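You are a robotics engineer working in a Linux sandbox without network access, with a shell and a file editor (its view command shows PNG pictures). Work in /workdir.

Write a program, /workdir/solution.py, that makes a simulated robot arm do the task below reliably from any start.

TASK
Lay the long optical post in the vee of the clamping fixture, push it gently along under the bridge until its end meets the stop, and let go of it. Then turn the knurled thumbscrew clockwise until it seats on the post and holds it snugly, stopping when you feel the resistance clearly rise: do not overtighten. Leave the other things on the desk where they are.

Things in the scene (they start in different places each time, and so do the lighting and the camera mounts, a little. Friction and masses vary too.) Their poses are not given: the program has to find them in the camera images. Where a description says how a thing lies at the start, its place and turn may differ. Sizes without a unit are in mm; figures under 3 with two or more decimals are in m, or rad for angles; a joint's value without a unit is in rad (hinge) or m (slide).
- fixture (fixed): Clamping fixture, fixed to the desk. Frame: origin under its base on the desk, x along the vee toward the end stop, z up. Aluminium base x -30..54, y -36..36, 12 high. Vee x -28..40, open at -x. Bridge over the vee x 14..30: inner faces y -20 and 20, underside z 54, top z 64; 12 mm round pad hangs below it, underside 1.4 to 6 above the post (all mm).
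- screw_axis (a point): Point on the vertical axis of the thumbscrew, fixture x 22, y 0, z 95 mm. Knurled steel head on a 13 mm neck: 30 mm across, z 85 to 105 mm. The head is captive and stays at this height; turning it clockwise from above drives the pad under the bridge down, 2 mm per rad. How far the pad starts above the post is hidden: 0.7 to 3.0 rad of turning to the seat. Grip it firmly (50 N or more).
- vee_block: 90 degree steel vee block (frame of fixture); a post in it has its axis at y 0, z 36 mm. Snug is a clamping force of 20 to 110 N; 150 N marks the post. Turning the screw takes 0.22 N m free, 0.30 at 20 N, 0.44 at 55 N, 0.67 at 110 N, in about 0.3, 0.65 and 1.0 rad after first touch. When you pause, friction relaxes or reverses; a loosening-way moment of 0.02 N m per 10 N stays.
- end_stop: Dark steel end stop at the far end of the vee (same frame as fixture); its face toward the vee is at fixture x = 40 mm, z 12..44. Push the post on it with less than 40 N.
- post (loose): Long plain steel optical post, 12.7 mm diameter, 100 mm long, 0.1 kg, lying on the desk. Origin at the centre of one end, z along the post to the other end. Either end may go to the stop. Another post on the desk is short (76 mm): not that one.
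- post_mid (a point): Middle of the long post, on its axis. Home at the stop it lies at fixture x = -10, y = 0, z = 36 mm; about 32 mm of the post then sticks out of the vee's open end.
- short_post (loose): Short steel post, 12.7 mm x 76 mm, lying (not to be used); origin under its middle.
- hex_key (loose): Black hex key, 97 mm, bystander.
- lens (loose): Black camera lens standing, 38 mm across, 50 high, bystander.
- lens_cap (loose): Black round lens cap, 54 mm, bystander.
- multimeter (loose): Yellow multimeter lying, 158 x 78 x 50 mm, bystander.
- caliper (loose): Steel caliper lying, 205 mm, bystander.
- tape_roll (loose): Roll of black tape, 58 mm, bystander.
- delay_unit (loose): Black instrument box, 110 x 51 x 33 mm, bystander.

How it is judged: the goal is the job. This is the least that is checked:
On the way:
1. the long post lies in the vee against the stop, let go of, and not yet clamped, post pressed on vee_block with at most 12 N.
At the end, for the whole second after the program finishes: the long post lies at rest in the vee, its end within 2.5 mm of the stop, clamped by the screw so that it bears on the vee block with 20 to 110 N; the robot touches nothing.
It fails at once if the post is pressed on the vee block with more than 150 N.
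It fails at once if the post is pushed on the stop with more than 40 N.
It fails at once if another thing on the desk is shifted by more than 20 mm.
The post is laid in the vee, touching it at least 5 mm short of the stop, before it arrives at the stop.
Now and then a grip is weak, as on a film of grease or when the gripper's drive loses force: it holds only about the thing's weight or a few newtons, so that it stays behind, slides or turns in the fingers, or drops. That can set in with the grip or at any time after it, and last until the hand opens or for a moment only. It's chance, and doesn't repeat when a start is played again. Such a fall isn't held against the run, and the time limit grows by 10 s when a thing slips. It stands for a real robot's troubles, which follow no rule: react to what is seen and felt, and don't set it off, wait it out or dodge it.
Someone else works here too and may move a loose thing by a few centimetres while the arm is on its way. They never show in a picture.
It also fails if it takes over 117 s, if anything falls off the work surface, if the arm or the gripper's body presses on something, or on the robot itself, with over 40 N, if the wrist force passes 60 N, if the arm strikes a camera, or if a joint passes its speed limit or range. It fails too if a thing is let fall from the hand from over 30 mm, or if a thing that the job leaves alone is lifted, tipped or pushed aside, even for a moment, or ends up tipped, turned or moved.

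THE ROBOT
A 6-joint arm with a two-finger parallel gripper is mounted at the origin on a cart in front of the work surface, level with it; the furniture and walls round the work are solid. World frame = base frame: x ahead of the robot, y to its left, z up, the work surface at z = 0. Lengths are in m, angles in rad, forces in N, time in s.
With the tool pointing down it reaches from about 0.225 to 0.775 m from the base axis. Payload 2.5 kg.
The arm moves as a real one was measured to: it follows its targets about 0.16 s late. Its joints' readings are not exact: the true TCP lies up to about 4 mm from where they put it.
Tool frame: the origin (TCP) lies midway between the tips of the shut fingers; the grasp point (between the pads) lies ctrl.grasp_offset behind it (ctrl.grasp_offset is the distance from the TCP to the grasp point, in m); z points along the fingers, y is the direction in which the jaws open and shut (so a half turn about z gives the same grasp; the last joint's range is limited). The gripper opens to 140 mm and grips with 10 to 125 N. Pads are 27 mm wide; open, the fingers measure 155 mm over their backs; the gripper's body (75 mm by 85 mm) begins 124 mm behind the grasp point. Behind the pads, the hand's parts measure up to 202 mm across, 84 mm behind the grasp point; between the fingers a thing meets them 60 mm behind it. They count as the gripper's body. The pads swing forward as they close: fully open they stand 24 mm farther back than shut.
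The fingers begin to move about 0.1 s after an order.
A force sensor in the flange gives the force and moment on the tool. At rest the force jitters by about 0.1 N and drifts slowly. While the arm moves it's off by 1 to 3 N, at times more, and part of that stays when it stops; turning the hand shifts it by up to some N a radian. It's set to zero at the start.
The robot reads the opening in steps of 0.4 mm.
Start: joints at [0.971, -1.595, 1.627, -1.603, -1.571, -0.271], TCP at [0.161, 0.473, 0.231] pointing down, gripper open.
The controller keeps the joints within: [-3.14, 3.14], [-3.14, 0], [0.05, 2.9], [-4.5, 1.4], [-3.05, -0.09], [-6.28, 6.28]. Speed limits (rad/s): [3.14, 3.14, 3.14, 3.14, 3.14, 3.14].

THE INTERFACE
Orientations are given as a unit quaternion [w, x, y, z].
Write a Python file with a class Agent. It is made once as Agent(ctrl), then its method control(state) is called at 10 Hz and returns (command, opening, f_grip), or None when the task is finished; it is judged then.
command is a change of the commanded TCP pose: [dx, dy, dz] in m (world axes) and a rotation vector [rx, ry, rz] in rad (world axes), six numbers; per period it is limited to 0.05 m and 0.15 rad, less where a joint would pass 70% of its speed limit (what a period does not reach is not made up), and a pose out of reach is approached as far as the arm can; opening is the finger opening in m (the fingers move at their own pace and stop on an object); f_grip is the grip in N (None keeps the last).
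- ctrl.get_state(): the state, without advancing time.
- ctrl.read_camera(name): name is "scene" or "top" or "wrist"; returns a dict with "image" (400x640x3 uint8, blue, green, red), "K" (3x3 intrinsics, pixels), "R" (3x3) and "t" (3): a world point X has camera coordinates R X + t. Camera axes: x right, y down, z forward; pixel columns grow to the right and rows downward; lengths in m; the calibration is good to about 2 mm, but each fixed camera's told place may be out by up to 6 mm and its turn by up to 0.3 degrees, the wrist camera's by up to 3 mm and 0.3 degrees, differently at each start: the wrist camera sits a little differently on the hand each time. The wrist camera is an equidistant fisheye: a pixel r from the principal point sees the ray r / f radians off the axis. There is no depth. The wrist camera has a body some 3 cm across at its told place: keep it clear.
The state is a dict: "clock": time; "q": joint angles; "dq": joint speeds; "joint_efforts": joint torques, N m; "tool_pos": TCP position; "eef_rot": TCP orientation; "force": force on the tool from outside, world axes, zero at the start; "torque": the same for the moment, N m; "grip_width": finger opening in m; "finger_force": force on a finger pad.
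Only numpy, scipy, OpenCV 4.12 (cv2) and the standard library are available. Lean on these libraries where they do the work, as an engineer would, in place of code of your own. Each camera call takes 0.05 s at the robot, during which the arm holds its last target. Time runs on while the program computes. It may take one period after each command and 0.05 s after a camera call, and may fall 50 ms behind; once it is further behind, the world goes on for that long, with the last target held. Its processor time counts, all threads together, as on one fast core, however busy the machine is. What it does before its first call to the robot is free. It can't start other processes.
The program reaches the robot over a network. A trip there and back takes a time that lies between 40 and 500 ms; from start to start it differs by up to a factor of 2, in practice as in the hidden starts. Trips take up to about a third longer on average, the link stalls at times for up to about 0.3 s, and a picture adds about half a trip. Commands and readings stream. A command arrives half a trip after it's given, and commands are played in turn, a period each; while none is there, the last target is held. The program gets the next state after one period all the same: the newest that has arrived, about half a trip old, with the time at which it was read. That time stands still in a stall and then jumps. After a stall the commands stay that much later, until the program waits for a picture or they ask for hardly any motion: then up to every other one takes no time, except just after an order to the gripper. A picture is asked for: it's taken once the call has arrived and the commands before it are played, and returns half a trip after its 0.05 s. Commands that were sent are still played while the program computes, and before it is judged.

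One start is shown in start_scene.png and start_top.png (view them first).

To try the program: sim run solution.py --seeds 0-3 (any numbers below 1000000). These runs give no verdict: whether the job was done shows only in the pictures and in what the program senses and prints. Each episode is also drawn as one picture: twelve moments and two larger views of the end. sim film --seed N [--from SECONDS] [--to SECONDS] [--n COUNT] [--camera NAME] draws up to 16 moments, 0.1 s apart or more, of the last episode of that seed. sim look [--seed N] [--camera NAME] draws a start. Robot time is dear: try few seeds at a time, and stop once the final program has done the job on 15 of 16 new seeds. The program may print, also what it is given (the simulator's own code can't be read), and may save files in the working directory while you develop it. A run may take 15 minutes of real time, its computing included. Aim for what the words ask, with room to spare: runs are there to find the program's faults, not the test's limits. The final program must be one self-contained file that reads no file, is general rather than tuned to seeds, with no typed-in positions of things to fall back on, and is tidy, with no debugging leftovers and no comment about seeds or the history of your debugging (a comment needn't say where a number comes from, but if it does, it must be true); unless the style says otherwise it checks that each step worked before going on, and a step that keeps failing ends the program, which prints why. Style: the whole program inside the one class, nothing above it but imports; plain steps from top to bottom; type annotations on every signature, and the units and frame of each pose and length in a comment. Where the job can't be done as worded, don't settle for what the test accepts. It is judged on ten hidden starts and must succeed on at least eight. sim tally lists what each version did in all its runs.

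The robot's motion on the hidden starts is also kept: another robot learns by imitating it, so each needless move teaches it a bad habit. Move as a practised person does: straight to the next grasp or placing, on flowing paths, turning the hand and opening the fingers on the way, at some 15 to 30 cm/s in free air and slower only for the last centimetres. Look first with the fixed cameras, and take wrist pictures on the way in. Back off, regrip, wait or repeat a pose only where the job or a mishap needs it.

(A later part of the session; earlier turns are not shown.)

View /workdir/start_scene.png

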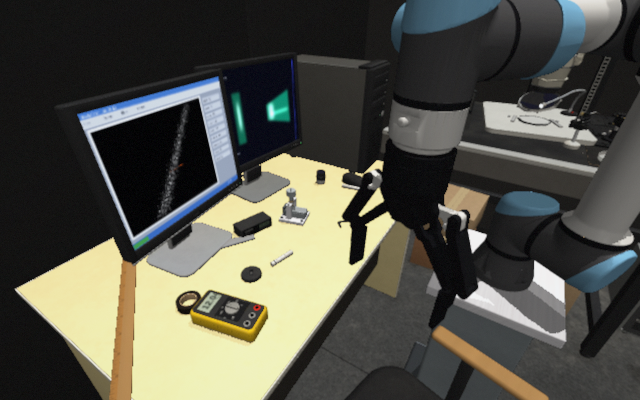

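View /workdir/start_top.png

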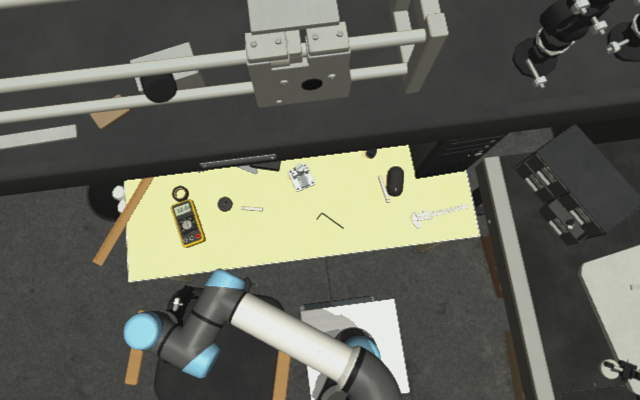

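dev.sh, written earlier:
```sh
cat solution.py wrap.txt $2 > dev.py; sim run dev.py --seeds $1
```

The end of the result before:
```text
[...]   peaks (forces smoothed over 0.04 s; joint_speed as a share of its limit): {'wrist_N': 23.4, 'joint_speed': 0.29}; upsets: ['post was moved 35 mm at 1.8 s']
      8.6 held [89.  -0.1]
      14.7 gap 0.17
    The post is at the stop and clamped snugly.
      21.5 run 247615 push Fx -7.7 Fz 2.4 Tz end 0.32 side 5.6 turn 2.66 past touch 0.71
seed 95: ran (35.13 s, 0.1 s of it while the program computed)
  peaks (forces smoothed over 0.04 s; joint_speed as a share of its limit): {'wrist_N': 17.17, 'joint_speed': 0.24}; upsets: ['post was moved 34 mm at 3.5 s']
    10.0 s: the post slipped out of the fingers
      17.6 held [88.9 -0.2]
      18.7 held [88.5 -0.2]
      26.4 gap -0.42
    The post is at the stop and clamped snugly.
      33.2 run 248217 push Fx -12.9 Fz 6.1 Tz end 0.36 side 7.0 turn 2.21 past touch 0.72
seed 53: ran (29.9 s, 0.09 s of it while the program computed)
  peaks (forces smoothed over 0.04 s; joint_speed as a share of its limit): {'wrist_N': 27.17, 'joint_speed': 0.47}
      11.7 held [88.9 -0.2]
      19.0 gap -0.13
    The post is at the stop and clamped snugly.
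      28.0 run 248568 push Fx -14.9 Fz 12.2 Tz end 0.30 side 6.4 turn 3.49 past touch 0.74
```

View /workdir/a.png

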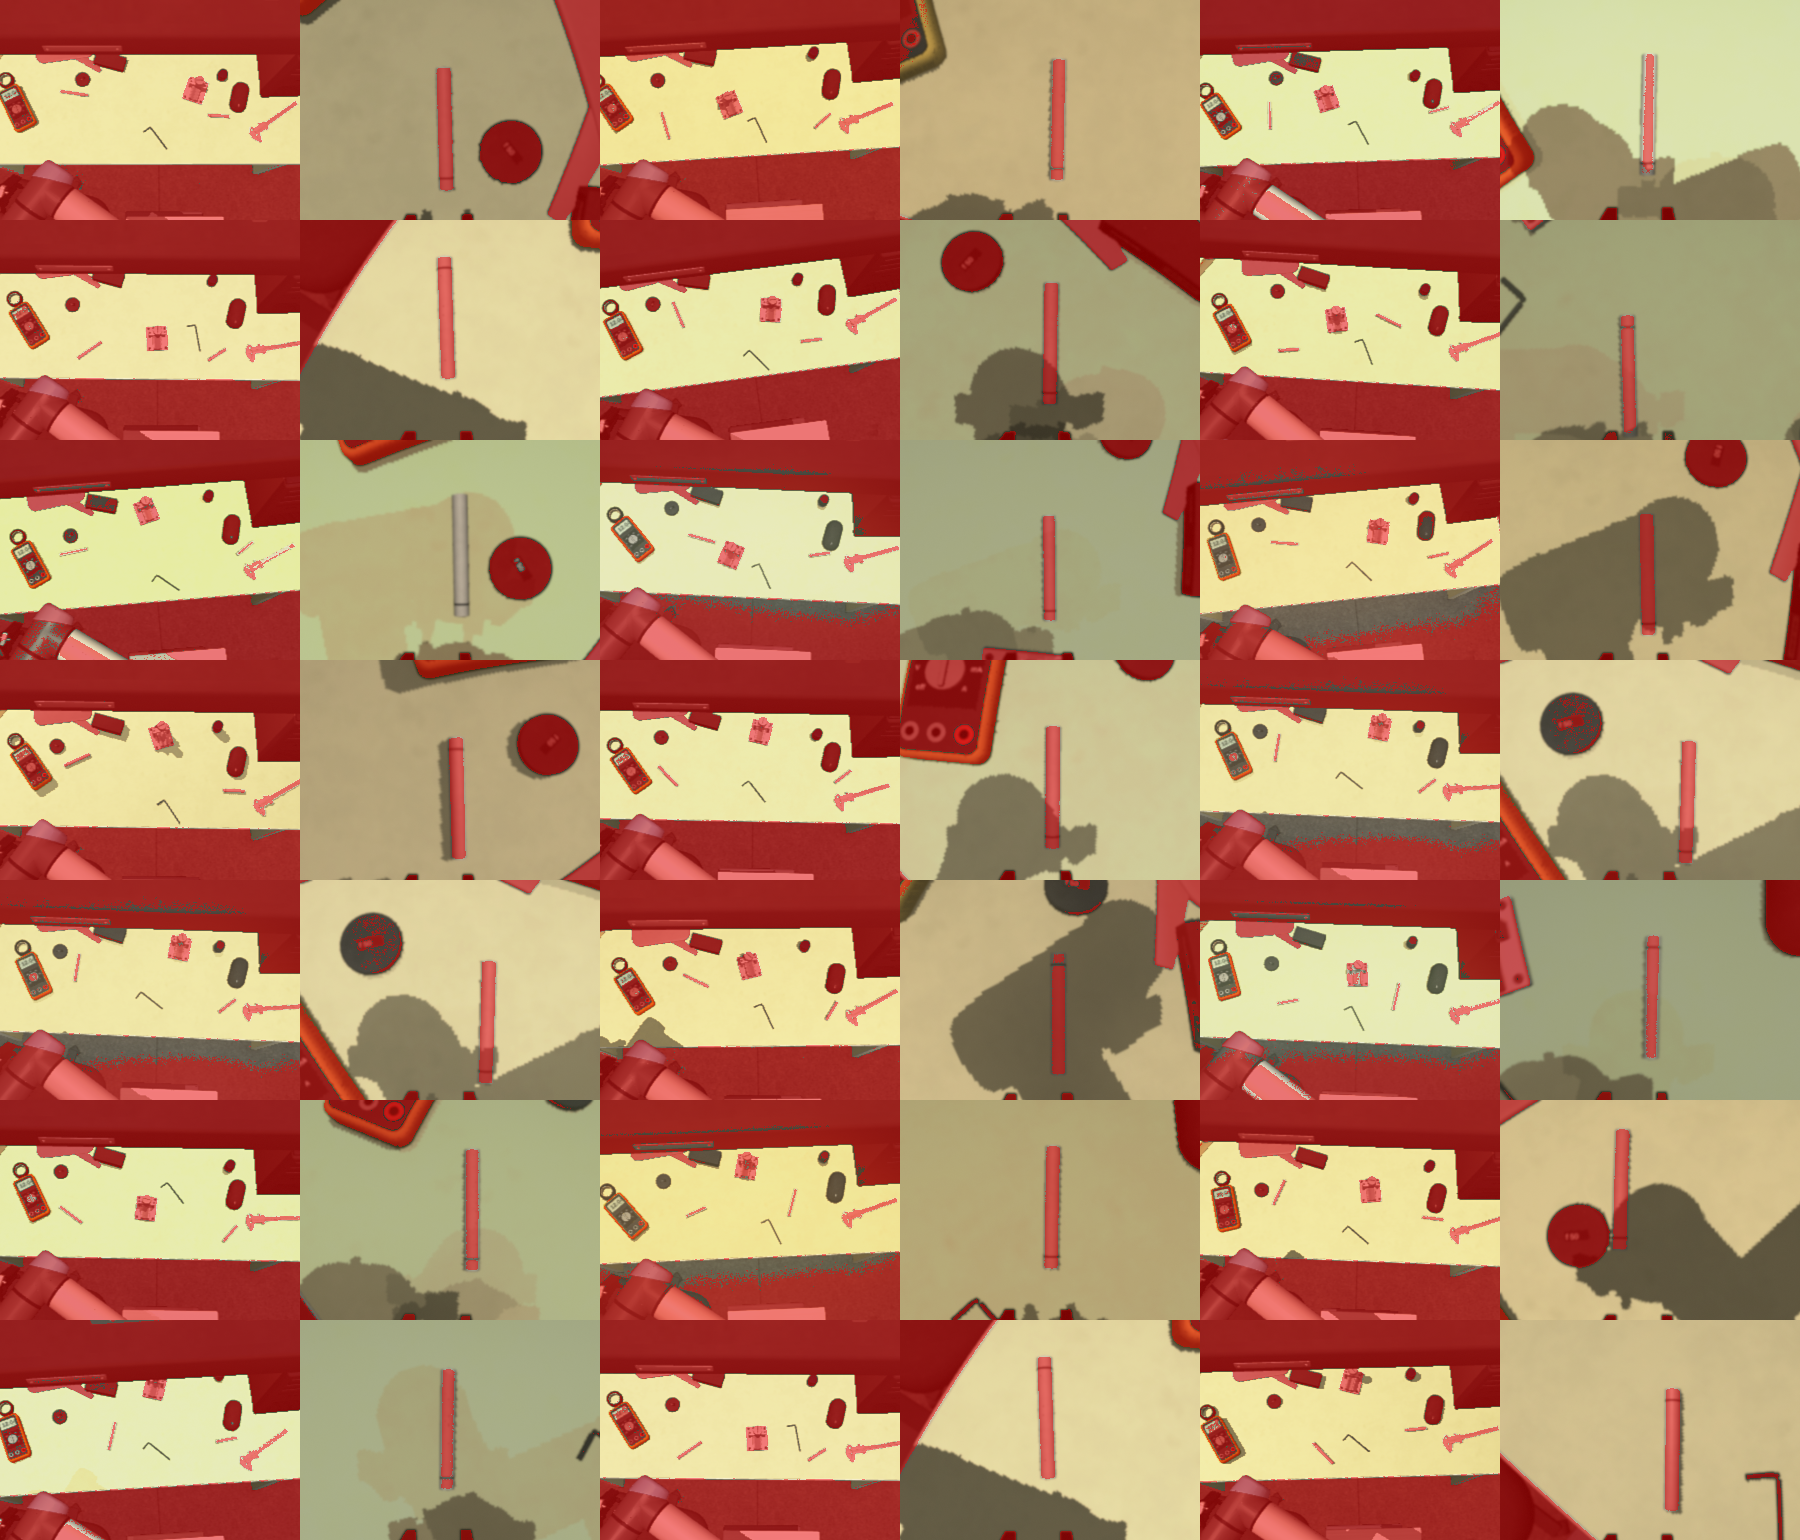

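```bash
cd /workdir && wc solution.py && cat -n solution.py | sed -n 1,330p
```

```bash
cd /workdir && cat -n solution.py | sed -n 330,800p
```

```bash
cd /workdir && cat dev.sh wrap.txt ed.py pics.py; ls
```

```text
  694  4796 39956 solution.py
     1	from typing import Any, Generator, Optional
     2	
     3	import cv2
     4	import numpy as np
     5	from scipy.ndimage import convolve1d, gaussian_filter1d
     6	from scipy.spatial.transform import Rotation
     7	
     8	
     9	class Agent:
    10	    """Lays the long post in the vee, pushes it to the stop and clamps it with the thumbscrew.
    11	
    12	    Units are m, rad, N and N m. A pose is [x, y, z, yaw, pitch] in the world frame unless said
    13	    otherwise; positive pitch points the frame's x axis down. All frames have z up:
    14	      hand     origin at the TCP, x toward the wrist camera's side (along a held post), y across the jaws
    15	      post     origin in its middle, x along its axis, from the gripped tail to the nose
    16	      fixture  origin under its base on the desk, x along the vee toward the stop
    17	    """
    18	
    19	    Command = tuple[np.ndarray, float, float]
    20	    Motion = Generator[Command, None, None]
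    21	    Attempt = Generator[Command, None, bool]
    22	    View = dict[str, Any]
    23	
    24	    # Sizes, m.
    25	    POST_LENGTH = 0.100
    26	    POST_RADIUS = 0.00635
    27	    BASE_LENGTH = 0.084
    28	    BASE_WIDTH = 0.072
    29	    BASE_HEIGHT = 0.012
    30	    # Places in the fixture frame, m.
    31	    BASE_MIDDLE_X = 0.012
    32	    VEE_MOUTH_X = -0.028
    33	    VEE_AXIS_Z = 0.036
    34	    LAY_NOSE_X = -0.004
    35	    STOP_X = 0.040
    36	    SCREW_X = 0.022
    37	    HEAD_BOTTOM_Z = 0.085
    38	    # Places in the hand frame, m.
    39	    PAD_EDGE_X = 0.0135
    40	    NOSE_X = 0.089
    41	    HELD_AXIS_Z = 0.0052
    42	    SENSOR_Z = 0.34
    43	    # The part of the desk within the arm's reach: middle and half sizes, world x and y, m.
    44	    WORK_MIDDLE = (0.54, 0.0)
    45	    WORK_HALF = (0.24, 0.55)
    46	    # World heights of the TCP, m.
    47	    HOVER_Z = 0.08
    48	    CLEAR_Z = 0.12
    49	    # Finger openings, m, and grips, N.
    50	    POST_OPENING = 0.028
    51	    SCREW_OPENING = 0.048
    52	    POST_GRIP = 24.0
    53	    SCREW_GRIP = 60.0
    54	    # Hand pitch in the vee, rad: the nose rides in the groove and so stays under the screw's pad.
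    55	    NOSE_DOWN = 0.021
    56	    # The screw runs free at FREE_MOMENT; once the pad is on the post the moment climbs by about SEAT_SLOPE
    57	    # (N m per rad). It is snug SNUG_TURN (rad) later, or when the moment is up by SNUG_RISE if that comes first.
    58	    FREE_MOMENT = 0.22
    59	    SEAT_SLOPE = 0.145
    60	    SNUG_TURN = 0.64
    61	    SNUG_RISE = 0.20
    62	    TRIES = 5
    63	
    64	    def __init__(self, ctrl: Any) -> None:
    65	        cv2.setNumThreads(1)
    66	        self.ctrl = ctrl
    67	        self.state = ctrl.get_state()
    68	        tool_x = Rotation.from_quat(self.state["eef_rot"], scalar_first=True).apply([1, 0, 0])
    69	        self.pose = np.r_[self.state["tool_pos"], np.arctan2(tool_x[1], tool_x[0]), 0.0]  # commanded hand pose
    70	        self.opening = self.state["grip_width"]
    71	        self.grip = self.POST_GRIP
    72	        # Hand frame to wrist camera frame, as told; and how far the camera is seen to sit from there (hand frame, m).
    73	        self.mount = self.extrinsics(ctrl.read_camera("wrist")) @ self.matrix(self.pose)
    74	        self.mount_shift = np.zeros(3)
    75	        self.fixture = np.zeros(5)  # fixture pose, once seen
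    76	        self.desk_z = 0.0  # world height (m) the arm reads with the shut fingertips on the desk
    77	        self.post: Optional[np.ndarray] = None  # post pose on the desk, while it is known
    78	        self.pick_pose = self.pose  # hand pose in which the post was last gripped
    79	        self.zero = np.zeros((2, 3))  # force and moment at the last tare, world axes
    80	        self.idle = [(self.pose[3], 0.0)]  # hand yaw and the moment read about world z, noted while turning in free air
    81	        self.job = self.do_job()
    82	
    83	    def control(self, state: dict[str, Any]) -> Optional[Command]:
    84	        self.state = state
    85	        if state["finger_force"] < 0.5 or self.holds_post():
    86	            yaw = self.reached_yaw()
    87	            if abs(yaw - self.idle[-1][0]) > 0.08:
    88	                self.idle.append((yaw, state["torque"][2]))
    89	        try:
    90	            return next(self.job, None)
    91	        except RuntimeError as reason:
    92	            print(f"Stopped: {reason}")
    93	            return None
    94	
    95	    # ------------------------------------------------------------------ the job
    96	
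    97	    def do_job(self) -> Motion:
    98	        view = self.look("top")
    99	        self.fixture = self.spot_fixture(view)
   100	        self.post = self.find_post(view)
   101	        for _ in range(self.TRIES):
   102	            if self.post is None:
   103	                yield from self.search_post()
   104	            if (yield from self.pick_post()) and (yield from self.place_post()):
   105	                break
   106	        else:
   107	            raise RuntimeError("the post could not be brought home in the vee")
   108	        yield from self.tighten_screw()
   109	        yield from self.move(self.offset(self.pose, z=0.05))
   110	        if self.state["finger_force"] > 1.0:
   111	            raise RuntimeError("the fingers still touch something")
   112	        print("The post is at the stop and clamped snugly.")
   113	
   114	    def search_post(self) -> Motion:
   115	        """Finds a lost post with whichever camera sees it."""
   116	        for camera in ("wrist", "top", "scene"):
   117	            self.post = self.find_post(self.look(camera))
   118	            if self.post is not None:
   119	                return
   120	        # The arm may be hiding it: draw back toward the base and look from above.
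   121	        raised = np.r_[self.pose[:2], 0.2, self.pose[3], 0.0]
   122	        yield from self.move(raised, np.r_[0.3 * raised[:2] / np.linalg.norm(raised[:2]), raised[2:]])
   123	        self.post = self.find_post(self.look("top"))
   124	        if self.post is None:
   125	            raise RuntimeError("the long post is nowhere to be seen on the desk")
   126	
   127	    def pick_post(self) -> Attempt:
   128	        """Grips the post by its tail, with the fingertips just off the desk."""
   129	        self.opening, self.grip = self.POST_OPENING, self.POST_GRIP
   130	        hover = self.offset(self.grasp_pose(self.post), x=-0.03)
   131	        hover[2] = self.CLEAR_Z if self.near_screw(hover) else self.HOVER_Z
   132	        if self.pose[2] < 0.05:
   133	            yield from self.move(np.r_[self.pose[:2], hover[2], self.pose[3:]], hover)
   134	        else:
   135	            yield from self.travel(hover)
   136	
   137	        self.post = self.find_post(self.look("wrist", calibrate=True), around=self.post)
   138	        if self.post is None:
   139	            yield from self.rise()
   140	            return self.mishap("the post is no longer where it was seen")
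   141	        grasp = self.grasp_pose(self.post)
   142	        yield from self.travel(self.offset(grasp, z=0.07), self.offset(grasp, z=0.0015), speed=0.2)
   143	
   144	        # The arm's height reading is some mm out, so feel for the desk.
   145	        start, down = self.pose[:3].copy(), np.array([0.0, 0.0, -1.0])
   146	        while self.state["finger_force"] < 0.5 and self.pose[2] > -0.009:
   147	            yield self.step(self.pose + np.r_[self.creep(start, down, 0.0014), 0, 0])
   148	        touch_z = self.state["tool_pos"][2]
   149	        if self.state["finger_force"] < 0.5 or touch_z > 0.005:
   150	            return self.mishap("the fingertips did not meet the desk beside the post")
   151	        self.desk_z = touch_z + 0.0003
   152	        self.pick_pose = self.offset(grasp, z=touch_z + 0.0015)
   153	        yield self.step(self.pick_pose)
   154	        yield from self.close_fingers()
   155	        if not self.holds_post():
   156	            yield from self.open_fingers(self.POST_OPENING)
   157	            return self.mishap("the fingers did not close on the post")
   158	        return True
   159	
   160	    def place_post(self) -> Attempt:
   161	        """Carries the post to the vee and leaves it there against the stop."""
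   162	        # Come in beside the fixture, where the camera sees both it and the post against the desk.
   163	        side = np.sign(self.local(self.fixture, self.pose[:3])[1])
   164	        lifted = [np.r_[self.pose[:2], self.CLEAR_Z - 0.005, self.pose[3:]]]
   165	        for vias, back, aside in ((lifted, 0.0, 0.061), ([], 0.02, 0.085)):  # the second only if the first view fails
   166	            x, y = self.LAY_NOSE_X - self.NOSE_X - back, side * aside - 0.006  # fixture frame
   167	            yield from self.move(*vias, self.offset(self.fixture, x, y, self.CLEAR_Z - self.fixture[2]), carrying=True)
   168	            if not self.holds_post():
   169	                return (yield from self.lose_post("the post slipped out of the fingers"))
   170	            view = self.look("wrist")
   171	            located, nose = self.measure_fixture(view), self.measure_nose(view)
   172	            if located and nose is not None:
   173	                break
   174	        else:
   175	            why = "the post slid or turned in the fingers" if located else "the fixture's outline is not clear"
   176	            return (yield from self.put_back(why))
   177	
   178	        if (yield from self.lay_post(nose)):
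   179	            # A nose that droops looks shorter than it will be in the vee.
   180	            yield from self.push_post(max(nose[0], self.NOSE_X))
   181	        elif self.holds_post():
   182	            return (yield from self.put_back("the post was not felt to meet the vee"))
   183	
   184	        for _ in range(self.TRIES):
   185	            # Let go, and on the way up to the screw see that the post is home.
   186	            yield from self.open_fingers(self.SCREW_OPENING)
   187	            yield from self.move(self.offset(self.fixture, x=-0.038, z=self.HEAD_BOTTOM_Z + 0.003))
   188	            view = self.look("wrist", calibrate=True)
   189	            self.measure_fixture(view)
   190	            tail = self.measure_tail(view)
   191	            if tail is not None and abs(tail[0] + self.POST_LENGTH - self.STOP_X) < 0.0018:
   192	                return True
   193	            if tail is None or not (yield from self.regrip_post(view, tail)):
   194	                return (yield from self.lose_post("the post did not stay in the vee"))
   195	            yield from self.push_post(self.NOSE_X)
   196	        raise RuntimeError("the post will not go up to the stop")
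   197	
   198	    def regrip_post(self, view: View, tail: np.ndarray) -> Attempt:
   199	        """Grips a post that lies short in the vee, or leans out of it, and holds it level for another push."""
   200	        self.mishap("the post is short of the stop")
   201	        # A second sight line to the top of the tail (fixture frame, m) shows how low it lies.
   202	        yield from self.move(self.offset(self.fixture, x=-0.12, z=self.HEAD_BOTTOM_Z))
   203	        other_view = self.look("wrist")
   204	        other_tail = self.measure_tail(other_view)
   205	        if other_tail is None:
   206	            return False
   207	        sight, other_sight = (self.local(self.fixture, v["eye"]) - t for v, t in ((view, tail), (other_view, other_tail)))
   208	        tail = tail + sight * np.linalg.lstsq(np.column_stack([sight, -other_sight]), other_tail - tail, rcond=None)[0][0]
   209	        back, drop = self.VEE_MOUTH_X - tail[0], self.VEE_AXIS_Z - tail[2]
   210	        span = np.hypot(back, drop)
   211	        lean = max(np.arctan2(drop, back) + np.arcsin(self.POST_RADIUS / span), 0.0)  # rad, nose up
   212	        overhang = np.sqrt(span ** 2 - self.POST_RADIUS ** 2)  # length of post behind the vee's mouth
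   213	        if overhang > self.POST_LENGTH:
   214	            return False
   215	
   216	        # The post rests on the vee's mouth: grip it along its slope and raise its tail about that point.
   217	        mouth = self.offset(self.fixture, x=self.VEE_MOUTH_X, z=self.VEE_AXIS_Z)
   218	        arc = [self.offset(np.r_[mouth[:4], pitch], x=self.POST_LENGTH - self.NOSE_X - overhang, z=-self.HELD_AXIS_Z)
   219	               for pitch in np.linspace(-lean, self.NOSE_DOWN, 5)]
   220	        for pose in arc:
   221	            pose[2] = max(pose[2], self.desk_z + self.PAD_EDGE_X * abs(np.sin(pose[4])) + 0.0008)
   222	        yield from self.move(self.offset(arc[0], z=0.03), arc[0], speed=0.12)
   223	        yield from self.settle()
   224	        yield from self.close_fingers()
   225	        yield from self.move(*arc[1:], speed=0.06)
   226	        yield from self.settle(6)
   227	        self.tare()
   228	        return True
   229	
   230	    def lay_post(self, nose: np.ndarray) -> Attempt:
   231	        """Lowers the post until its nose (at x, y in the hand frame, m) rests in the vee."""
   232	        level_z = self.desk_z + self.VEE_AXIS_Z - self.HELD_AXIS_Z  # world height of the TCP with the post flat in the vee
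   233	        laid = self.offset(self.fixture, x=self.LAY_NOSE_X - nose[0], y=-nose[1])
   234	        laid[2], laid[4] = level_z + 0.0032, self.NOSE_DOWN
   235	        self.tare()
   236	        yield from self.move(laid + [0, 0, 0.04, 0, 0], laid, speed=0.2, carrying=True)
   237	
   238	        start, down = self.pose[:3].copy(), np.array([0.0, 0.0, -1.0])
   239	        while self.holds_post() and self.pose[2] > level_z - 0.003:
   240	            force, moment = self.load()
   241	            height = self.state["tool_pos"][2]
   242	            touching = force[2] > 2.0 or np.linalg.norm(moment[:2]) > 0.12
   243	            if touching and height < level_z + (0.003 if force[2] > 5.0 else 0.0016):
   244	                yield self.step(np.r_[self.pose[:2], height - 0.0004, self.pose[3:]])
   245	                return True
   246	            yield self.step(self.pose + np.r_[self.creep(start, down, 0.0012), 0, 0])
   247	        return False
   248	
   249	    def push_post(self, nose_x: float) -> Motion:
   250	        """Slides the post along the vee until the stop is felt; nose_x is in the hand frame (m)."""
   251	        along = self.matrix(self.fixture)[:3, 0]
   252	        # Fixture x of the TCP (m): with the nose at the stop, and with the pads nearly at the vee block.
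   253	        home_x, last_x = self.STOP_X - nose_x, self.VEE_MOUTH_X - self.PAD_EDGE_X - 0.001
   254	        speed = 0.0
   255	        while self.holds_post():
   256	            force, moment = self.load()
   257	            sent_x = self.local(self.fixture, self.pose[:3])[0]
   258	            reached_x = self.local(self.fixture, self.state["tool_pos"])[0]
   259	            if force[0] < -7.0 or moment[1] / self.SENSOR_Z > 3.5 or reached_x > last_x - 0.0008:
   260	                break
   261	            # Near the stop the target never leads the arm by more than 2.2 mm, which bounds the force.
   262	            limit_x = min(max(home_x + 0.0005, reached_x + 0.0022), reached_x + 0.016, last_x)
   263	            speed = np.clip(0.5 * (limit_x - sent_x), 0.0, min(speed + 0.0008, 0.0028))  # m per period
   264	            # Give way to the vee's flanks (the roll moment shows the side force best) and to its floor.
   265	            aside = np.clip(0.00005 * moment[0] / self.SENSOR_Z, -0.0001, 0.0001)
   266	            up = np.clip(0.00003 * (force[2] - 4.0), 0.0, 0.0001)
   267	            yield self.step(self.offset(self.pose, y=aside) + np.r_[speed * along + [0, 0, up], 0, 0])
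   268	
   269	    def tighten_screw(self) -> Motion:
   270	        """Turns the screw clockwise until the resistance has clearly risen."""
   271	        head = self.offset(self.fixture, x=self.SCREW_X, z=self.HEAD_BOTTOM_Z)
   272	        yield from self.move(head, speed=0.2)
   273	        yield from self.settle()
   274	        self.grip = self.SCREW_GRIP
   275	        samples: list[tuple[float, float, float]] = []  # hand yaw, the screw's turn so far, moment about world z
   276	        turned, seated = 0.0, 0.0  # rad: in all, and since the pad met the post
   277	        for _ in range(self.TRIES):
   278	            moments = [self.state["torque"][2] + self.FREE_MOMENT] * 3
   279	            yield from self.close_fingers()
   280	            if not 0.02 < self.state["grip_width"] < 0.034:
   281	                raise RuntimeError("the fingers did not close on the screw head")
   282	            first_yaw = last_yaw = self.reached_yaw()
   283	            slipped, speed = 0.0, 0.0
   284	            while slipped < 0.15 and self.state["q"][5] < 5.6:
   285	                yaw, moment = self.reached_yaw(), self.state["torque"][2]
   286	                if first_yaw - yaw > 0.04 and last_yaw - yaw > 0.005:
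   287	                    if moment < np.median(moments[-5:]) - 0.08:
   288	                        slipped += last_yaw - yaw
   289	                    else:
   290	                        turned += last_yaw - yaw
   291	                        moments.append(moment)
   292	                        samples.append((yaw, turned, moment))
   293	                        seated = self.turn_since_touch(np.array(samples))
   294	                last_yaw = yaw
   295	                if seated > self.SNUG_TURN:
   296	                    yield from self.open_fingers(self.SCREW_OPENING)
   297	                    return
   298	                # Readings come late, so count the turn that is still under way.
   299	                under_way = yaw - self.pose[3]
   300	                wanted = min(0.5 * (self.SNUG_TURN + 0.08 - seated - under_way), 0.48 - under_way)
   301	                speed = np.clip(wanted, 0.0, min(speed + 0.025, 0.075))  # rad per period
   302	                # The head pulls the arm onto its axis; let the target follow.
   303	                follow = 0.4 * (self.state["tool_pos"] - self.pose[:3])
   304	                yield self.step(self.pose + np.r_[follow, -speed, 0.0])
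   305	            self.mishap("the fingers slipped on the screw head")
   306	            yield from self.open_fingers(self.SCREW_OPENING)
   307	            if self.state["q"][5] > 4.5:
   308	                yield from self.move(head)
   309	                yield from self.settle()
   310	        raise RuntimeError("the screw was not felt to seat")
   311	
   312	    def turn_since_touch(self, samples: np.ndarray) -> float:
   313	        """How far (rad) the screw has turned since its moment began to climb.
   314	
   315	        The sensor's zero swings with the hand's yaw by as much as the climb itself, so both are fitted together:
   316	        moment = a cos(yaw) + b sin(yaw) + zero + free running moment + slope * turn past the kink.
   317	        """
   318	        yaws, turns, moments = samples.T
   319	        idle_yaws, idle_moments = np.array(self.idle).T
   320	        angles, turning = np.r_[idle_yaws, yaws], np.r_[0 * idle_yaws, np.ones_like(yaws)]
   321	        terms = np.column_stack([np.cos(angles), np.sin(angles), np.ones_like(angles), turning, 0 * angles])
   322	        # Three more rows hold the swing small and the slope near its usual value.
   323	        pulls = np.diag([0.2, 0.2, 0.0, 0.0, 0.5])[[0, 1, 4]]
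   324	        terms, values = np.vstack([terms, pulls]), np.r_[idle_moments, moments, 0.0, 0.0, 0.5 * self.SEAT_SLOPE]
   325	        fits = []
   326	        for past in np.arange(0.0, np.clip(turns[-1] - 0.5, 0.01, 1.5), 0.02):
   327	            terms[len(idle_yaws):-3, 4] = np.maximum(turns - turns[-1] + past, 0.0)
   328	            fit = np.linalg.lstsq(terms, values, rcond=None)[0]
   329	            fits.append((np.linalg.norm(terms @ fit - values), past, fit[4] * past))
   330	        _, past, rise = min(fits)
```

```text
   330	        _, past, rise = min(fits)
   331	        return max(past, self.SNUG_TURN * rise / self.SNUG_RISE)
   332	
   333	    def put_back(self, why: str) -> Attempt:
   334	        """Lays a badly held post down where it came from; a hanging one swings level as its nose meets the desk."""
   335	        above = self.offset(self.pick_pose, x=0.04)
   336	        above[2] = self.CLEAR_Z
   337	        yield from self.move(np.r_[self.pose[:2], self.CLEAR_Z, self.pose[3:]], above, carrying=True)
   338	        if not self.holds_post():
   339	            return (yield from self.lose_post("the post slipped out of the fingers"))
   340	        yield from self.move(self.pick_pose + [0, 0, 0.003, 0, 0], speed=0.1)
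   341	        yield from self.open_fingers(self.POST_OPENING)
   342	        return self.mishap(why)
   343	
   344	    def lose_post(self, why: str) -> Attempt:
   345	        self.post, self.opening = None, self.POST_OPENING
   346	        yield from self.rise()
   347	        return self.mishap(why)
   348	
   349	    def mishap(self, what: str) -> bool:
   350	        print(f"{self.state['clock']:.1f} s: {what}")
   351	        return False
   352	
   353	    # ------------------------------------------------------------------ moving and feeling
   354	
   355	    def step(self, pose: np.ndarray) -> Command:
   356	        """One period's command that takes the target to the given hand pose."""
   357	        if np.linalg.norm(self.state["force"]) > 50.0:
   358	            raise RuntimeError("the hand is pressing on something hard")
   359	        turn = Rotation.from_matrix(self.matrix(pose)[:3, :3] @ self.matrix(self.pose)[:3, :3].T)
   360	        command = np.r_[pose[:3] - self.pose[:3], turn.as_rotvec()]
   361	        self.pose = pose.copy()
   362	        return command, self.opening, self.grip
   363	
   364	    def move(self, *poses: np.ndarray, speed: float = 0.28, carrying: bool = False) -> Motion:
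   365	        """Flows through hand poses at `speed` (m/s), rounding the corners; brakes if a carried post is lost."""
   366	        corners = np.array([self.pose, *poses])
   367	        legs = np.linalg.norm(np.diff(corners, axis=0) * [1, 1, 1, 0.2, 0.2], axis=1)  # a rad counts as 0.2 m
   368	        distance = np.r_[0.0, np.cumsum(legs + 1e-9)]
   369	        marks = np.linspace(0.0, distance[-1], int(distance[-1] / (0.1 * speed)) + 2)
   370	        path = np.column_stack([np.interp(marks, distance, column) for column in corners.T])
   371	        path = convolve1d(np.pad(path, ((1, 2), (0, 0)), "edge"), np.array([1, 2, 2, 2, 1]) / 8, axis=0, mode="nearest")
   372	        for pose in path:
   373	            if carrying and not self.holds_post():
   374	                yield self.step((self.pose + pose) / 2)
   375	                return
   376	            yield self.step(pose)
   377	
   378	    def travel(self, *poses: np.ndarray, speed: float = 0.28) -> Motion:
   379	        """Like move, but goes over the screw if the straight way to the first pose comes near it."""
   380	        line = np.linspace(self.pose, poses[0], 20)
   381	        if any(pose[2] < self.CLEAR_Z - 0.005 and self.near_screw(pose) for pose in line):
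   382	            overhead = [np.r_[pose[:2], max(pose[2], self.CLEAR_Z + 0.005), pose[3:]] for pose in (self.pose, poses[0])]
   383	            poses = (*overhead, *poses)
   384	        yield from self.move(*poses, speed=speed)
   385	
   386	    def near_screw(self, pose: np.ndarray) -> bool:
   387	        """Whether the hand at this pose, if low, could reach the screw or the bridge."""
   388	        x, y, _ = self.local(pose, self.offset(self.fixture, x=self.SCREW_X)[:3])
   389	        return abs(x) < 0.07 and abs(y) < 0.10
   390	
   391	    def rise(self) -> Motion:
   392	        yield from self.move(np.r_[self.pose[:2], self.CLEAR_Z, self.pose[3], 0.0])
   393	
   394	    def settle(self, periods: int = 2) -> Motion:
   395	        """Lets the arm catch up with its target."""
   396	        for _ in range(periods):
   397	            yield self.step(self.pose)
   398	
   399	    def creep(self, start: np.ndarray, direction: np.ndarray, lead: float) -> np.ndarray:
   400	        """A slow world step (m) that keeps the target within `lead` (m) of the arm, which bounds a contact's force."""
   401	        sent = (self.pose[:3] - start) @ direction
   402	        reached = max((self.state["tool_pos"] - start) @ direction, 0.0)
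   403	        return direction * np.clip(reached + lead - sent, 0.00002, lead / 4)
   404	
   405	    def close_fingers(self) -> Motion:
   406	        self.opening = 0.0
   407	        widths = [self.state["grip_width"]]
   408	        while len(widths) < 25 and not (widths[-1] < widths[0] - 0.004 and widths[-2] - widths[-1] < 0.001
   409	                                        and self.state["finger_force"] > 0.5):
   410	            yield self.step(self.pose)
   411	            widths.append(self.state["grip_width"])
   412	
   413	    def open_fingers(self, opening: float) -> Motion:
   414	        self.opening = opening
   415	        for _ in range(25):
   416	            yield self.step(self.pose)
   417	            if self.state["grip_width"] > opening - 0.008:
   418	                return
   419	        raise RuntimeError("the fingers do not open")
   420	
   421	    def holds_post(self) -> bool:
   422	        return 0.008 < self.state["grip_width"] < 0.015 and self.state["finger_force"] > 0.2
   423	
   424	    def reached_yaw(self) -> float:
   425	        """The hand's measured yaw (world, rad), on the same turn as the commanded one."""
   426	        tool_x = Rotation.from_quat(self.state["eef_rot"], scalar_first=True).apply([1, 0, 0])
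   427	        return self.wrap(np.arctan2(tool_x[1], tool_x[0]), self.pose[3])
   428	
   429	    def tare(self) -> None:
   430	        state = self.ctrl.get_state()
   431	        self.zero = np.array([state["force"], state["torque"]])
   432	
   433	    def load(self) -> np.ndarray:
   434	        """Force and moment on the tool since the last tare, along the fixture's axes."""
   435	        return (np.array([self.state["force"], self.state["torque"]]) - self.zero) @ self.matrix(self.fixture)[:3, :3]
   436	
   437	    # ------------------------------------------------------------------ finding things
   438	
   439	    def spot_fixture(self, view: View, around: Optional[np.ndarray] = None) -> np.ndarray:
   440	        """Rough fixture pose, from the open-ended half of its base, which faces the robot and is always in sight."""
   441	        yaws = np.arange(-0.8, 0.81, 0.08) if around is None else around[3] + np.arange(-0.24, 0.25, 0.06)
   442	        half = self.search_boxes(view, around, 0.07, self.BASE_HEIGHT, 0.044, self.BASE_WIDTH, yaws, True)[0]
   443	        return self.offset(np.r_[half[:2], 0.0, half[3], 0.0], x=(self.BASE_LENGTH - 0.044) / 2 - self.BASE_MIDDLE_X)
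   444	
   445	    def measure_fixture(self, view: View) -> bool:
   446	        """Updates the fixture pose from the outline of its base in a wrist picture, if that is clear."""
   447	        base = self.offset(self.spot_fixture(view, self.fixture), x=self.BASE_MIDDLE_X, z=self.desk_z + self.BASE_HEIGHT)
   448	        base, length, width = self.fit_box(view, base, self.BASE_LENGTH, self.BASE_WIDTH, (0.0, -0.004), (0.0, -0.004))
   449	        if abs(length - self.BASE_LENGTH) > 0.003 or abs(width - self.BASE_WIDTH) > 0.003:
   450	            return False
   451	        # Its apparent size gives its distance, and so shows how high the camera really sits on the hand.
   452	        scale = (self.BASE_LENGTH + self.BASE_WIDTH) / (length + width)
   453	        base[:3] = view["eye"] + scale * (base[:3] - view["eye"])
   454	        sight = self.local(view["hand"], view["eye"]) - [self.PAD_EDGE_X, 0.0, 0.0]  # from the fingertips, hand frame
   455	        shift = sight * (self.desk_z + self.BASE_HEIGHT - base[2]) / sight[2]
   456	        self.shift_camera(view, shift)
   457	        base[:3] += self.world(view["hand"], shift) - view["hand"][:3]
   458	        self.fixture = self.offset(base, x=-self.BASE_MIDDLE_X, z=-self.BASE_HEIGHT)
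   459	        return True
   460	
   461	    def find_post(self, view: View, around: Optional[np.ndarray] = None) -> Optional[np.ndarray]:
   462	        """Pose of the long post on the desk, its tail at the better end to grip; None if it is not seen."""
   463	        radius = self.POST_RADIUS
   464	        yaws = np.arange(0.0, np.pi, np.pi / 30)
   465	        for box in self.search_boxes(view, around, 0.13, radius, self.POST_LENGTH, 2 * radius, yaws):
   466	            post, length, width = self.fit_box(view, box, self.POST_LENGTH, 2 * radius, (radius, -radius / 2), (0.0, 0.0))
   467	            if abs(length - self.POST_LENGTH) < 0.008 and abs(width - 2 * radius) < 0.005:
   468	                ends = [np.r_[post[:3], self.wrap(post[3] + turn, self.fixture[3]), 0.0] for turn in (0.0, np.pi)]
   469	                return ends[int(np.argmin([self.grasp_cost(view, end) for end in ends]))]
   470	        return None
   471	
   472	    def grasp_pose(self, post: np.ndarray) -> np.ndarray:
   473	        """Hand pose with the pads beside the post's tail and the fingertips on the desk."""
   474	        grasp = self.offset(post, x=self.POST_LENGTH / 2 - self.NOSE_X)
   475	        grasp[2] = 0.0
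   476	        return grasp
   477	
   478	    def grasp_cost(self, view: View, post: np.ndarray) -> float:
   479	        """The turning (rad) that a grip on the tail needs, plus penalties for things in the hand's way."""
   480	        grasp = self.grasp_pose(post)
   481	        x, y = np.meshgrid(np.linspace(-0.019, 0.017, 19), np.r_[-0.025:-0.013:7j, 0.013:0.025:7j])
   482	        pixels = self.project(view, self.world(grasp, np.dstack([x, y, np.full_like(x, 0.008)])))
   483	        metal, light = self.sample(view["metal"], pixels), self.sample(view["light"], pixels)
   484	        cluttered = ((metal > 0.5 * light) | (metal < -0.9 * light) | (light < 0.3)) & (pixels[..., 1] < view["hand_row"])
   485	        turning = abs(post[3] - self.pose[3]) + abs(post[3] - self.fixture[3])
   486	        return turning + 150.0 * max(cluttered.mean() - 0.01, 0.0) + 4.0 * self.near_screw(grasp)
   487	
   488	    def measure_nose(self, view: View) -> Optional[np.ndarray]:
   489	        """x and y of the held post's nose in the hand frame (m); None if the post hangs down or has slid."""
   490	        radius, x = self.POST_RADIUS, self.NOSE_X
   491	        axis = self.offset(view["hand"], z=self.HELD_AXIS_Z)
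   492	        beyond, strength = self.find_edge(view, "metal", axis, [x, -0.002, radius], [x, 0.002, radius], [1, 0, 0], 0.012)
   493	        sides = np.array([self.find_edge(view, "metal", axis, [x - 0.04, side * radius, 0], [x - 0.01, side * radius, 0],
   494	                                         [0, side, 0], 0.005) for side in (1, -1)])
   495	        if not -0.006 < beyond < 0.006 or min(strength, *sides[:, 1]) < 0.08:
   496	            return None
   497	        return np.array([x + beyond, (sides[0, 0] - sides[1, 0]) / 2])
   498	
   499	    def measure_tail(self, view: View) -> Optional[np.ndarray]:
   500	        """Where the top of the post's tail appears, taken at its height in the vee (fixture frame, m).
   501	
   502	        None if no post sticks out of the vee.
   503	        """
   504	        top = self.VEE_AXIS_Z + self.POST_RADIUS
   505	        x, y = np.meshgrid(np.arange(-0.042, -0.14, -0.001), [0.0, -0.011, 0.011])
   506	        metal = self.sample(view["metal"], self.project(view, self.world(self.fixture, np.dstack([x, y, 0 * x + top]))))
   507	        ridge = gaussian_filter1d(metal[0] - metal[1:].min(axis=0), 1.5) > 0.12
   508	        if not ridge[:10].all():
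   509	            return None
   510	        rough = x[0, np.argmin(np.r_[ridge[:-1], False])]
   511	        beyond, _ = self.find_edge(view, "metal", self.fixture, [rough, -0.002, top], [rough, 0.002, top], [-1, 0, 0], 0.004)
   512	        return np.array([rough - beyond, 0.0, top])
   513	
   514	    def calibrate_mount(self, view: View) -> None:
   515	        """Shifts the wrist camera on the hand so that the open fingertips appear where they are."""
   516	        half = self.opening / 2
   517	        tips = self.offset(view["hand"], z=0.1 * (1.0 - np.sqrt(1.0 - (half / 0.1) ** 2)))  # open pads stand farther back
   518	        inner = np.array([self.find_edge(view, "light", tips, [-0.006, side * half, 0], [0.006, side * half, 0],
   519	                                         [0, side, 0], 0.008) for side in (1, -1)])
   520	        if inner[:, 1].min() < 0.05 or abs(inner[:, 0].sum()) > 0.002:
   521	            return
   522	        shift_y = (inner[0, 0] - inner[1, 0]) / 2
   523	        front = np.array([self.find_edge(view, "light", tips, [self.PAD_EDGE_X, shift_y + side * (half + 0.002), 0],
   524	                                         [self.PAD_EDGE_X, shift_y + side * (half + 0.004), 0], [-1, 0, 0], 0.008)
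   525	                          for side in (1, -1)])
   526	        if front[:, 1].min() > 0.05 and np.ptp(front[:, 0]) < 0.001:
   527	            self.shift_camera(view, np.array([front[:, 0].mean(), -shift_y, 0.0]))
   528	
   529	    # ------------------------------------------------------------------ pictures
   530	
   531	    def look(self, camera: str, calibrate: bool = False) -> View:
   532	        """Takes a picture. Its "metal" channel is 0 on the yellow desk, lit or shaded, and near 1 on lit steel."""
   533	        picture = self.ctrl.read_camera(camera)
   534	        view = {"K": picture["K"], "fisheye": camera == "wrist", "hand_row": np.inf}
   535	        self.place_camera(view, self.extrinsics(picture))
   536	
   537	        blue, green, red = cv2.split(picture["image"].astype(np.float32))
   538	        light = (green + red) / 2
   539	        x, y = np.mgrid[-1:1:60j, -1:1:120j]
   540	        spots = self.project(view, np.dstack([x, y, 0 * x]) * [*self.WORK_HALF, 0] + [*self.WORK_MIDDLE, 0])
   541	        spot_blue, spot_light = self.sample(blue, spots), self.sample(light, spots)
   542	        desk = (spot_light > 40) & (spot_blue < 0.9 * spot_light)
   543	        if desk.sum() < 50:
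   544	            raise RuntimeError(f"the {camera} camera does not see the desk")
   545	        tint, level = float(np.median(spot_blue[desk] / spot_light[desk])), float(np.percentile(spot_light[desk], 75))
   546	        view["metal"] = (blue - tint * light) / (min(1 - tint, 0.43 * tint) * level)
   547	        view["light"] = light / level
   548	
   549	        if camera == "wrist":
   550	            hand = np.linalg.inv(view["to_camera"]) @ self.mount  # hand frame to world, when the picture was taken
   551	            view["hand"] = np.r_[hand[:3, 3], np.arctan2(hand[1, 0], hand[0, 0]), -np.arcsin(hand[2, 0])]
   552	            self.shift_camera(view, np.zeros(3))
   553	            if calibrate:
   554	                self.calibrate_mount(view)
   555	            view["hand_row"] = self.project(view, self.world(view["hand"], [self.PAD_EDGE_X + 0.002, 0, 0]))[1]
   556	        return view
   557	
   558	    @staticmethod
   559	    def place_camera(view: View, to_camera: np.ndarray) -> None:
   560	        """Sets a view's world-to-camera transform and the camera's world place (m)."""
   561	        view["to_camera"], view["eye"] = to_camera, np.linalg.inv(to_camera)[:3, 3]
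   562	
   563	    def shift_camera(self, view: View, shift: np.ndarray) -> None:
   564	        """Corrects the wrist camera's place by `shift` (hand frame, m), in this view and all later ones."""
   565	        self.mount_shift = self.mount_shift + shift
   566	        self.place_camera(view, self.mount @ np.linalg.inv(self.matrix(self.offset(view["hand"], *self.mount_shift))))
   567	
   568	    def search_boxes(self, view: View, around: Optional[np.ndarray], reach: float, z: float, length: float,
   569	                     width: float, yaws: np.ndarray, open_ended: bool = False) -> list[np.ndarray]:
   570	        """Poses of the best matches, best first, of a metal rectangle (m) at world height z with bare desk round it.
   571	
   572	        Searches within `reach` (m) of a pose, or else all the desk that the arm can work on.
   573	        An open-ended rectangle may go on past its +x end.
   574	        """
   575	        cell, rim = (0.003, 3) if around is None else (0.002, 4)  # m, cells
   576	        middle, half = np.array([self.WORK_MIDDLE, self.WORK_HALF] if around is None else [around[:2], (reach, reach)])
   577	        x, y = np.meshgrid(*(np.arange(-h, h, cell) + m for m, h in zip(middle, half)))
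   578	        metal = np.clip(self.sample(view["metal"], self.project(view, np.dstack([x, y, np.full_like(x, z)]))), 0.0, 0.7)
   579	        size = int(np.hypot(*metal.shape))
   580	        long, wide = int(length / cell / 2), int(width / cell / 2 - 0.5)  # half sizes, cells
   581	        matches = []
   582	        for yaw in yaws:
   583	            turn = self.matrix(np.array([0, 0, 0, yaw, 0]))[:2, :2]
   584	            to_map = np.column_stack([turn, half / cell - turn @ [size / 2, size / 2]])
   585	            turned = cv2.warpAffine(metal, to_map, (size, size), flags=cv2.INTER_LINEAR | cv2.WARP_INVERSE_MAP,
   586	                                    borderValue=0.2)
   587	            side, end = cv2.blur(turned, (2 * long + 1, 3)), cv2.blur(turned, (3, 2 * wide + 1))
   588	            rims = [np.roll(side, wide + rim, 0), np.roll(side, -wide - rim, 0), np.roll(end, long + rim, 1)]
   589	            rims += [] if open_ended else [np.roll(end, -long - rim, 1)]
   590	            score = cv2.blur(turned, (2 * long + 1, 2 * wide + 1)) - 0.5 * sum(rims) - 0.5 * np.max(rims, axis=0)
   591	            for _ in range(3):
   592	                _, best, _, at = cv2.minMaxLoc(score)
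   593	                matches.append((-best, *(middle - half + cell * to_map @ [*at, 1]), z, yaw, 0.0))
   594	                cv2.circle(score, at, int(0.04 / cell), -9.0, -1)
   595	        boxes: list[np.ndarray] = []
   596	        for box in np.array(sorted(matches))[:, 1:]:
   597	            if all(np.linalg.norm(box[:2] - other[:2]) > 0.025 for other in boxes):
   598	                boxes.append(box)
   599	        return boxes[:4]
   600	
   601	    def fit_box(self, view: View, box: np.ndarray, length: float, width: float, end_z: tuple[float, float],
   602	                side_z: tuple[float, float]) -> tuple[np.ndarray, float, float]:
   603	        """Fits a rectangle to a metal outline; returns its pose, length and width (m; zero if an edge is missing).
   604	
   605	        end_z and side_z are the outline's heights in the box's frame (m), seen from within an edge and from beyond it.
   606	        """
   607	        eye = self.local(box, view["eye"])
   608	        marks = np.linspace(-0.46 * length, 0.46 * length, 8)
   609	        middles = (marks[:-1] + marks[1:]) / 2
   610	        first, second = np.triu_indices(len(middles), 3)
   611	        for _ in range(2):
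   612	            # The long sides in short pieces, by medians: a piece may be hidden by a part that sticks out.
   613	            sides = []
   614	            for sign in (1, -1):
   615	                y, z = sign * width / 2, side_z[int(sign * eye[1] > width / 2)]
   616	                sides.append([self.find_edge(view, "metal", box, [a, y, z], [b, y, z], [0, sign, 0], 0.006)
   617	                              for a, b in zip(marks[:-1], marks[1:])])
   618	            sides = np.array(sides)
   619	            across = sides[..., 0] * [[1], [-1]]
   620	            slope = np.median((across[:, second] - across[:, first]) / (middles[second] - middles[first]))
   621	            left, right = np.median(across - slope * middles, axis=1)
   622	            box = self.offset(box, y=(left + right) / 2) + [0, 0, 0, np.arctan(slope), 0]
   623	        ends, span = [], 0.45 * width - 0.002
   624	        for sign in (1, -1):
   625	            x, z = sign * length / 2, end_z[int(sign * eye[0] > length / 2)]
   626	            ends.append(self.find_edge(view, "metal", box, [x, -span, z], [x, span, z], [sign, 0, 0], 0.009, 0.4))
   627	        (front, front_strength), (back, back_strength) = ends
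   628	        if min(*np.median(sides[..., 1], axis=1), front_strength, back_strength) < 0.06:
   629	            return box, 0.0, 0.0
   630	        return self.offset(box, x=(front - back) / 2), length + front + back, width + left - right
   631	
   632	    def find_edge(self, view: View, channel: str, frame: np.ndarray, first: Any, last: Any, outward: Any,
   633	                  reach: float, share: float = 1.0) -> tuple[float, float]:
   634	        """Finds where a channel falls to its floor across the line from `first` to `last` (m, in `frame`).
   635	
   636	        Only the lowest `share` of the values along the line count, so that something may overhang the rest.
   637	        Returns the edge's distance outward of the line (m) and its strength, up to 0.3.
   638	        """
   639	        pace = np.linalg.norm(view["eye"] - frame[:3]) / view["K"][0, 0] / 4  # m in a quarter pixel
   640	        offsets = np.arange(-reach - 6 * pace, reach + 6 * pace, pace)
   641	        points = np.linspace(first, last, 24)[:, None] + offsets[:, None] * np.asarray(outward)
   642	        strip = np.sort(self.sample(view[channel], self.project(view, self.world(frame, points))), axis=0)
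   643	        profile = gaussian_filter1d(strip[:round(share * len(strip))].mean(0), 1.5)
   644	        fall = -np.gradient(profile)
   645	        # The clipped profile ignores the edges of shadows; the whole one then places the edge without bias.
   646	        floor, shrink = (0.0, 1.6 * pace) if channel == "metal" else (profile.min(), 0.0)  # metal looks 0.4 pixel small
   647	        clipped = np.clip(profile - floor, 0.0, 0.3)
   648	        at = 6 + np.argmin(np.gradient(clipped)[6:-6])
   649	        at = int(np.clip(at - 6 + np.argmax(fall[at - 6:at + 4]), 6, len(fall) - 7))
   650	        weights = np.maximum(fall[at - 6:at + 7] - 0.5 * fall[at], 1e-9)
   651	        return float(np.average(offsets[at - 6:at + 7], weights=weights)) + shrink, float(clipped[at - 6] - clipped[at + 6])
   652	
   653	    @staticmethod
   654	    def project(view: View, points: np.ndarray) -> np.ndarray:
   655	        """Pixels (column, row) of world points (m)."""
   656	        seen = points @ view["to_camera"][:3, :3].T + view["to_camera"][:3, 3]
   657	        off_axis = np.hypot(seen[..., :1], seen[..., 1:2]) + 1e-12
   658	        scale = np.arctan2(off_axis, seen[..., 2:]) / off_axis if view["fisheye"] else 1 / np.maximum(seen[..., 2:], 1e-3)
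   659	        return seen[..., :2] * scale * np.diag(view["K"])[:2] + view["K"][:2, 2]
   660	
   661	    @staticmethod
   662	    def sample(channel: np.ndarray, pixels: np.ndarray) -> np.ndarray:
   663	        return cv2.remap(channel, pixels.astype(np.float32), None, cv2.INTER_LINEAR)
   664	
   665	    # ------------------------------------------------------------------ frames
   666	
   667	    @staticmethod
   668	    def extrinsics(picture: dict[str, Any]) -> np.ndarray:
   669	        """4x4 transform from the world to the camera frame."""
   670	        return np.vstack([np.column_stack([picture["R"], picture["t"]]), [0, 0, 0, 1]])
   671	
   672	    @staticmethod
   673	    def matrix(pose: np.ndarray) -> np.ndarray:
   674	        """4x4 transform from a pose's frame to the world."""
   675	        transform = np.eye(4)
   676	        transform[:3, :3], transform[:3, 3] = Rotation.from_euler("ZY", pose[3:]).as_matrix(), pose[:3]
   677	        return transform
   678	
   679	    def world(self, frame: np.ndarray, points: Any) -> np.ndarray:
   680	        """World places of points (m) given in a pose's frame."""
   681	        return np.asarray(points) @ self.matrix(frame)[:3, :3].T + frame[:3]
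   682	
   683	    def local(self, frame: np.ndarray, point: np.ndarray) -> np.ndarray:
   684	        """Place of a world point (m) in a pose's frame."""
   685	        return (point - frame[:3]) @ self.matrix(frame)[:3, :3]
   686	
   687	    def offset(self, pose: np.ndarray, x: float = 0.0, y: float = 0.0, z: float = 0.0) -> np.ndarray:
   688	        """The pose shifted along its own axes (m)."""
   689	        return np.r_[self.world(pose, [x, y, z]), pose[3:]]
   690	
   691	    @staticmethod
   692	    def wrap(angle: float, near: float) -> float:
   693	        """The same direction as `angle`, within half a turn of `near` (rad)."""
   694	        return near + (angle - near + np.pi) % (2 * np.pi) - np.pi
```

```text
cat solution.py wrap.txt $2 > dev.py; sim run dev.py --seeds $1

import pickle, os, time
Base = Agent
class Agent(Base):
    def __init__(s, ctrl):
        s.log=[]; s.pics=[]
        outer=s
        class C:
            def get_state(_): return ctrl.get_state()
            def read_camera(_, n):
                p=ctrl.read_camera(n); outer.pics.append((n,p,getattr(outer,'state',None),{k:np.copy(getattr(outer,k,0)) for k in('fixture','desk_z','opening','mount_shift','pose')})); return p
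        s.s0=ctrl.get_state()
        super().__init__(C())
    def P(s,*a):
        with np.printoptions(precision=1,suppress=True): print('  %.1f'%s.state['clock'],*a)
    def fit_box(s,v,b,l,w,*k):
        r=super().fit_box(v,b,l,w,*k)
        if 0: s.P('box',r[0][:4]*1e3,'%.1f x %.1f'%(r[1]*1e3,r[2]*1e3))
        return r
    def measure_fixture_(s,v):
        r=super().measure_fixture(v); s.P('fix',r[:4]*1e3,'desk %.1f'%(s.desk_z*1e3),'shift',s.mount_shift*1e3); return r
    def measure_nose(s,v):
        r=super().measure_nose(v); s.P('held',None if r is None else r*1e3); return r
    def measure_tail(s,v):
        r=super().measure_tail(v); s.P('gap',None if r is None else round(-60-r[0]*1e3,2)); return r
    def turn_since_touch(s,S):
        s.S=S; s.seat=super().turn_since_touch(S); return s.seat
    def control(s,st):
        r=super().control(st)
        g=s.job; names=[]; loc={}
        while g is not None and g.gi_frame is not None:
            names.append(g.gi_code.co_name); loc.update({k:v for k,v in g.gi_frame.f_locals.items() if (k!='moment' or np.ndim(v)==0) and k in('seated','moment','drift','last_yaw','level_z','home_x')}); g=g.gi_yieldfrom
        s.log.append(dict(st,pose=s.pose.copy(),tag=names,loc={k:v for k,v in loc.items() if np.ndim(v)==0},drift=loc.get('drift'),free=np.median(loc.get('free') or [0]),zero=getattr(s,'zero',np.zeros((2,3))),fix=s.fixture.copy()))
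        if r is None:
            s.ctrl.read_camera('wrist')
            n=int(time.time()*10)%1000000
            pickle.dump((s.log,s.pics,s.s0),open(f'd/run{n}.pkl','wb'))
            T=[l for l in s.log if 'tighten_screw' in l['tag'] and l['tag'][-1]!='move']
            U=[l for l in s.log if 'push_post' in l['tag']]
            ld=lambda l:(np.array([l['force'],l['torque']])-l['zero'])@s.matrix(l['fix'])[:3,:3]
            if T and U:
                i=max(k for k,l in enumerate(s.log) if 'push_post' in l['tag'])
                F=np.array([ld(l)[0] for l in U+s.log[i:i+6]]); end=np.mean([l['torque'][2] for l in s.log[-3:]])
                s.P('run',n,'push Fx %.1f Fz %.1f'%(F[:,0].min(),F[:,2].max()),'Tz end %.2f'%(np.median(s.S[-3:,2])-end),'side %.1f'%max(np.linalg.norm(ld(l)[1,:2])/.34 for l in T),'turn %.2f past touch %.2f'%(s.S[-1,1],s.seat+s.S[-1,0]-s.pose[3]))
        return r
s=open('solution.py').read()
def rep(a,b):
    global s
    assert s.count(a)>=1,a
    s=s.replace(a,b)
def block(a,b,new):
    global s
    i=s.index(a);j=s.index(b,i);s=s[:i]+new+s[j:]
def save(): open('solution.py','w').write(s)
import pickle,sys,numpy as np,cv2
R=[]
for n in sys.argv[1:]:
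    log,P,_=pickle.load(open(f'd/run{n}.pkl','rb'))
    for name,p,st,_ in P[2:]:
        im=p['image'][20:340,130:510].copy();cv2.putText(im,'%s %.1f'%(n,st['clock']),(5,20),0,.6,(0,0,255),2);R.append(im)
R+=[R[0]*0]*(-len(R)%5)
cv2.imwrite('a.png',np.vstack([np.hstack(R[i:i+5]) for i in range(0,len(R),5)]))
a.png
b.png
c.png
cap.py
d
dev.py
dev.sh
droop.txt
ed.py
ex.py
ex2.py
exp1.txt
f.sh
f.txt
fault.txt
geo.py
looks.txt
m.py
off.py
ortho.py
out.txt
pics
pics.py
plot.py
show.py
solution.py
start_scene.png
start_top.png
t.py
t2.py
t3.py
t4.py
t5.py
t6.py
t7.py
v.py
wrap.txt
```

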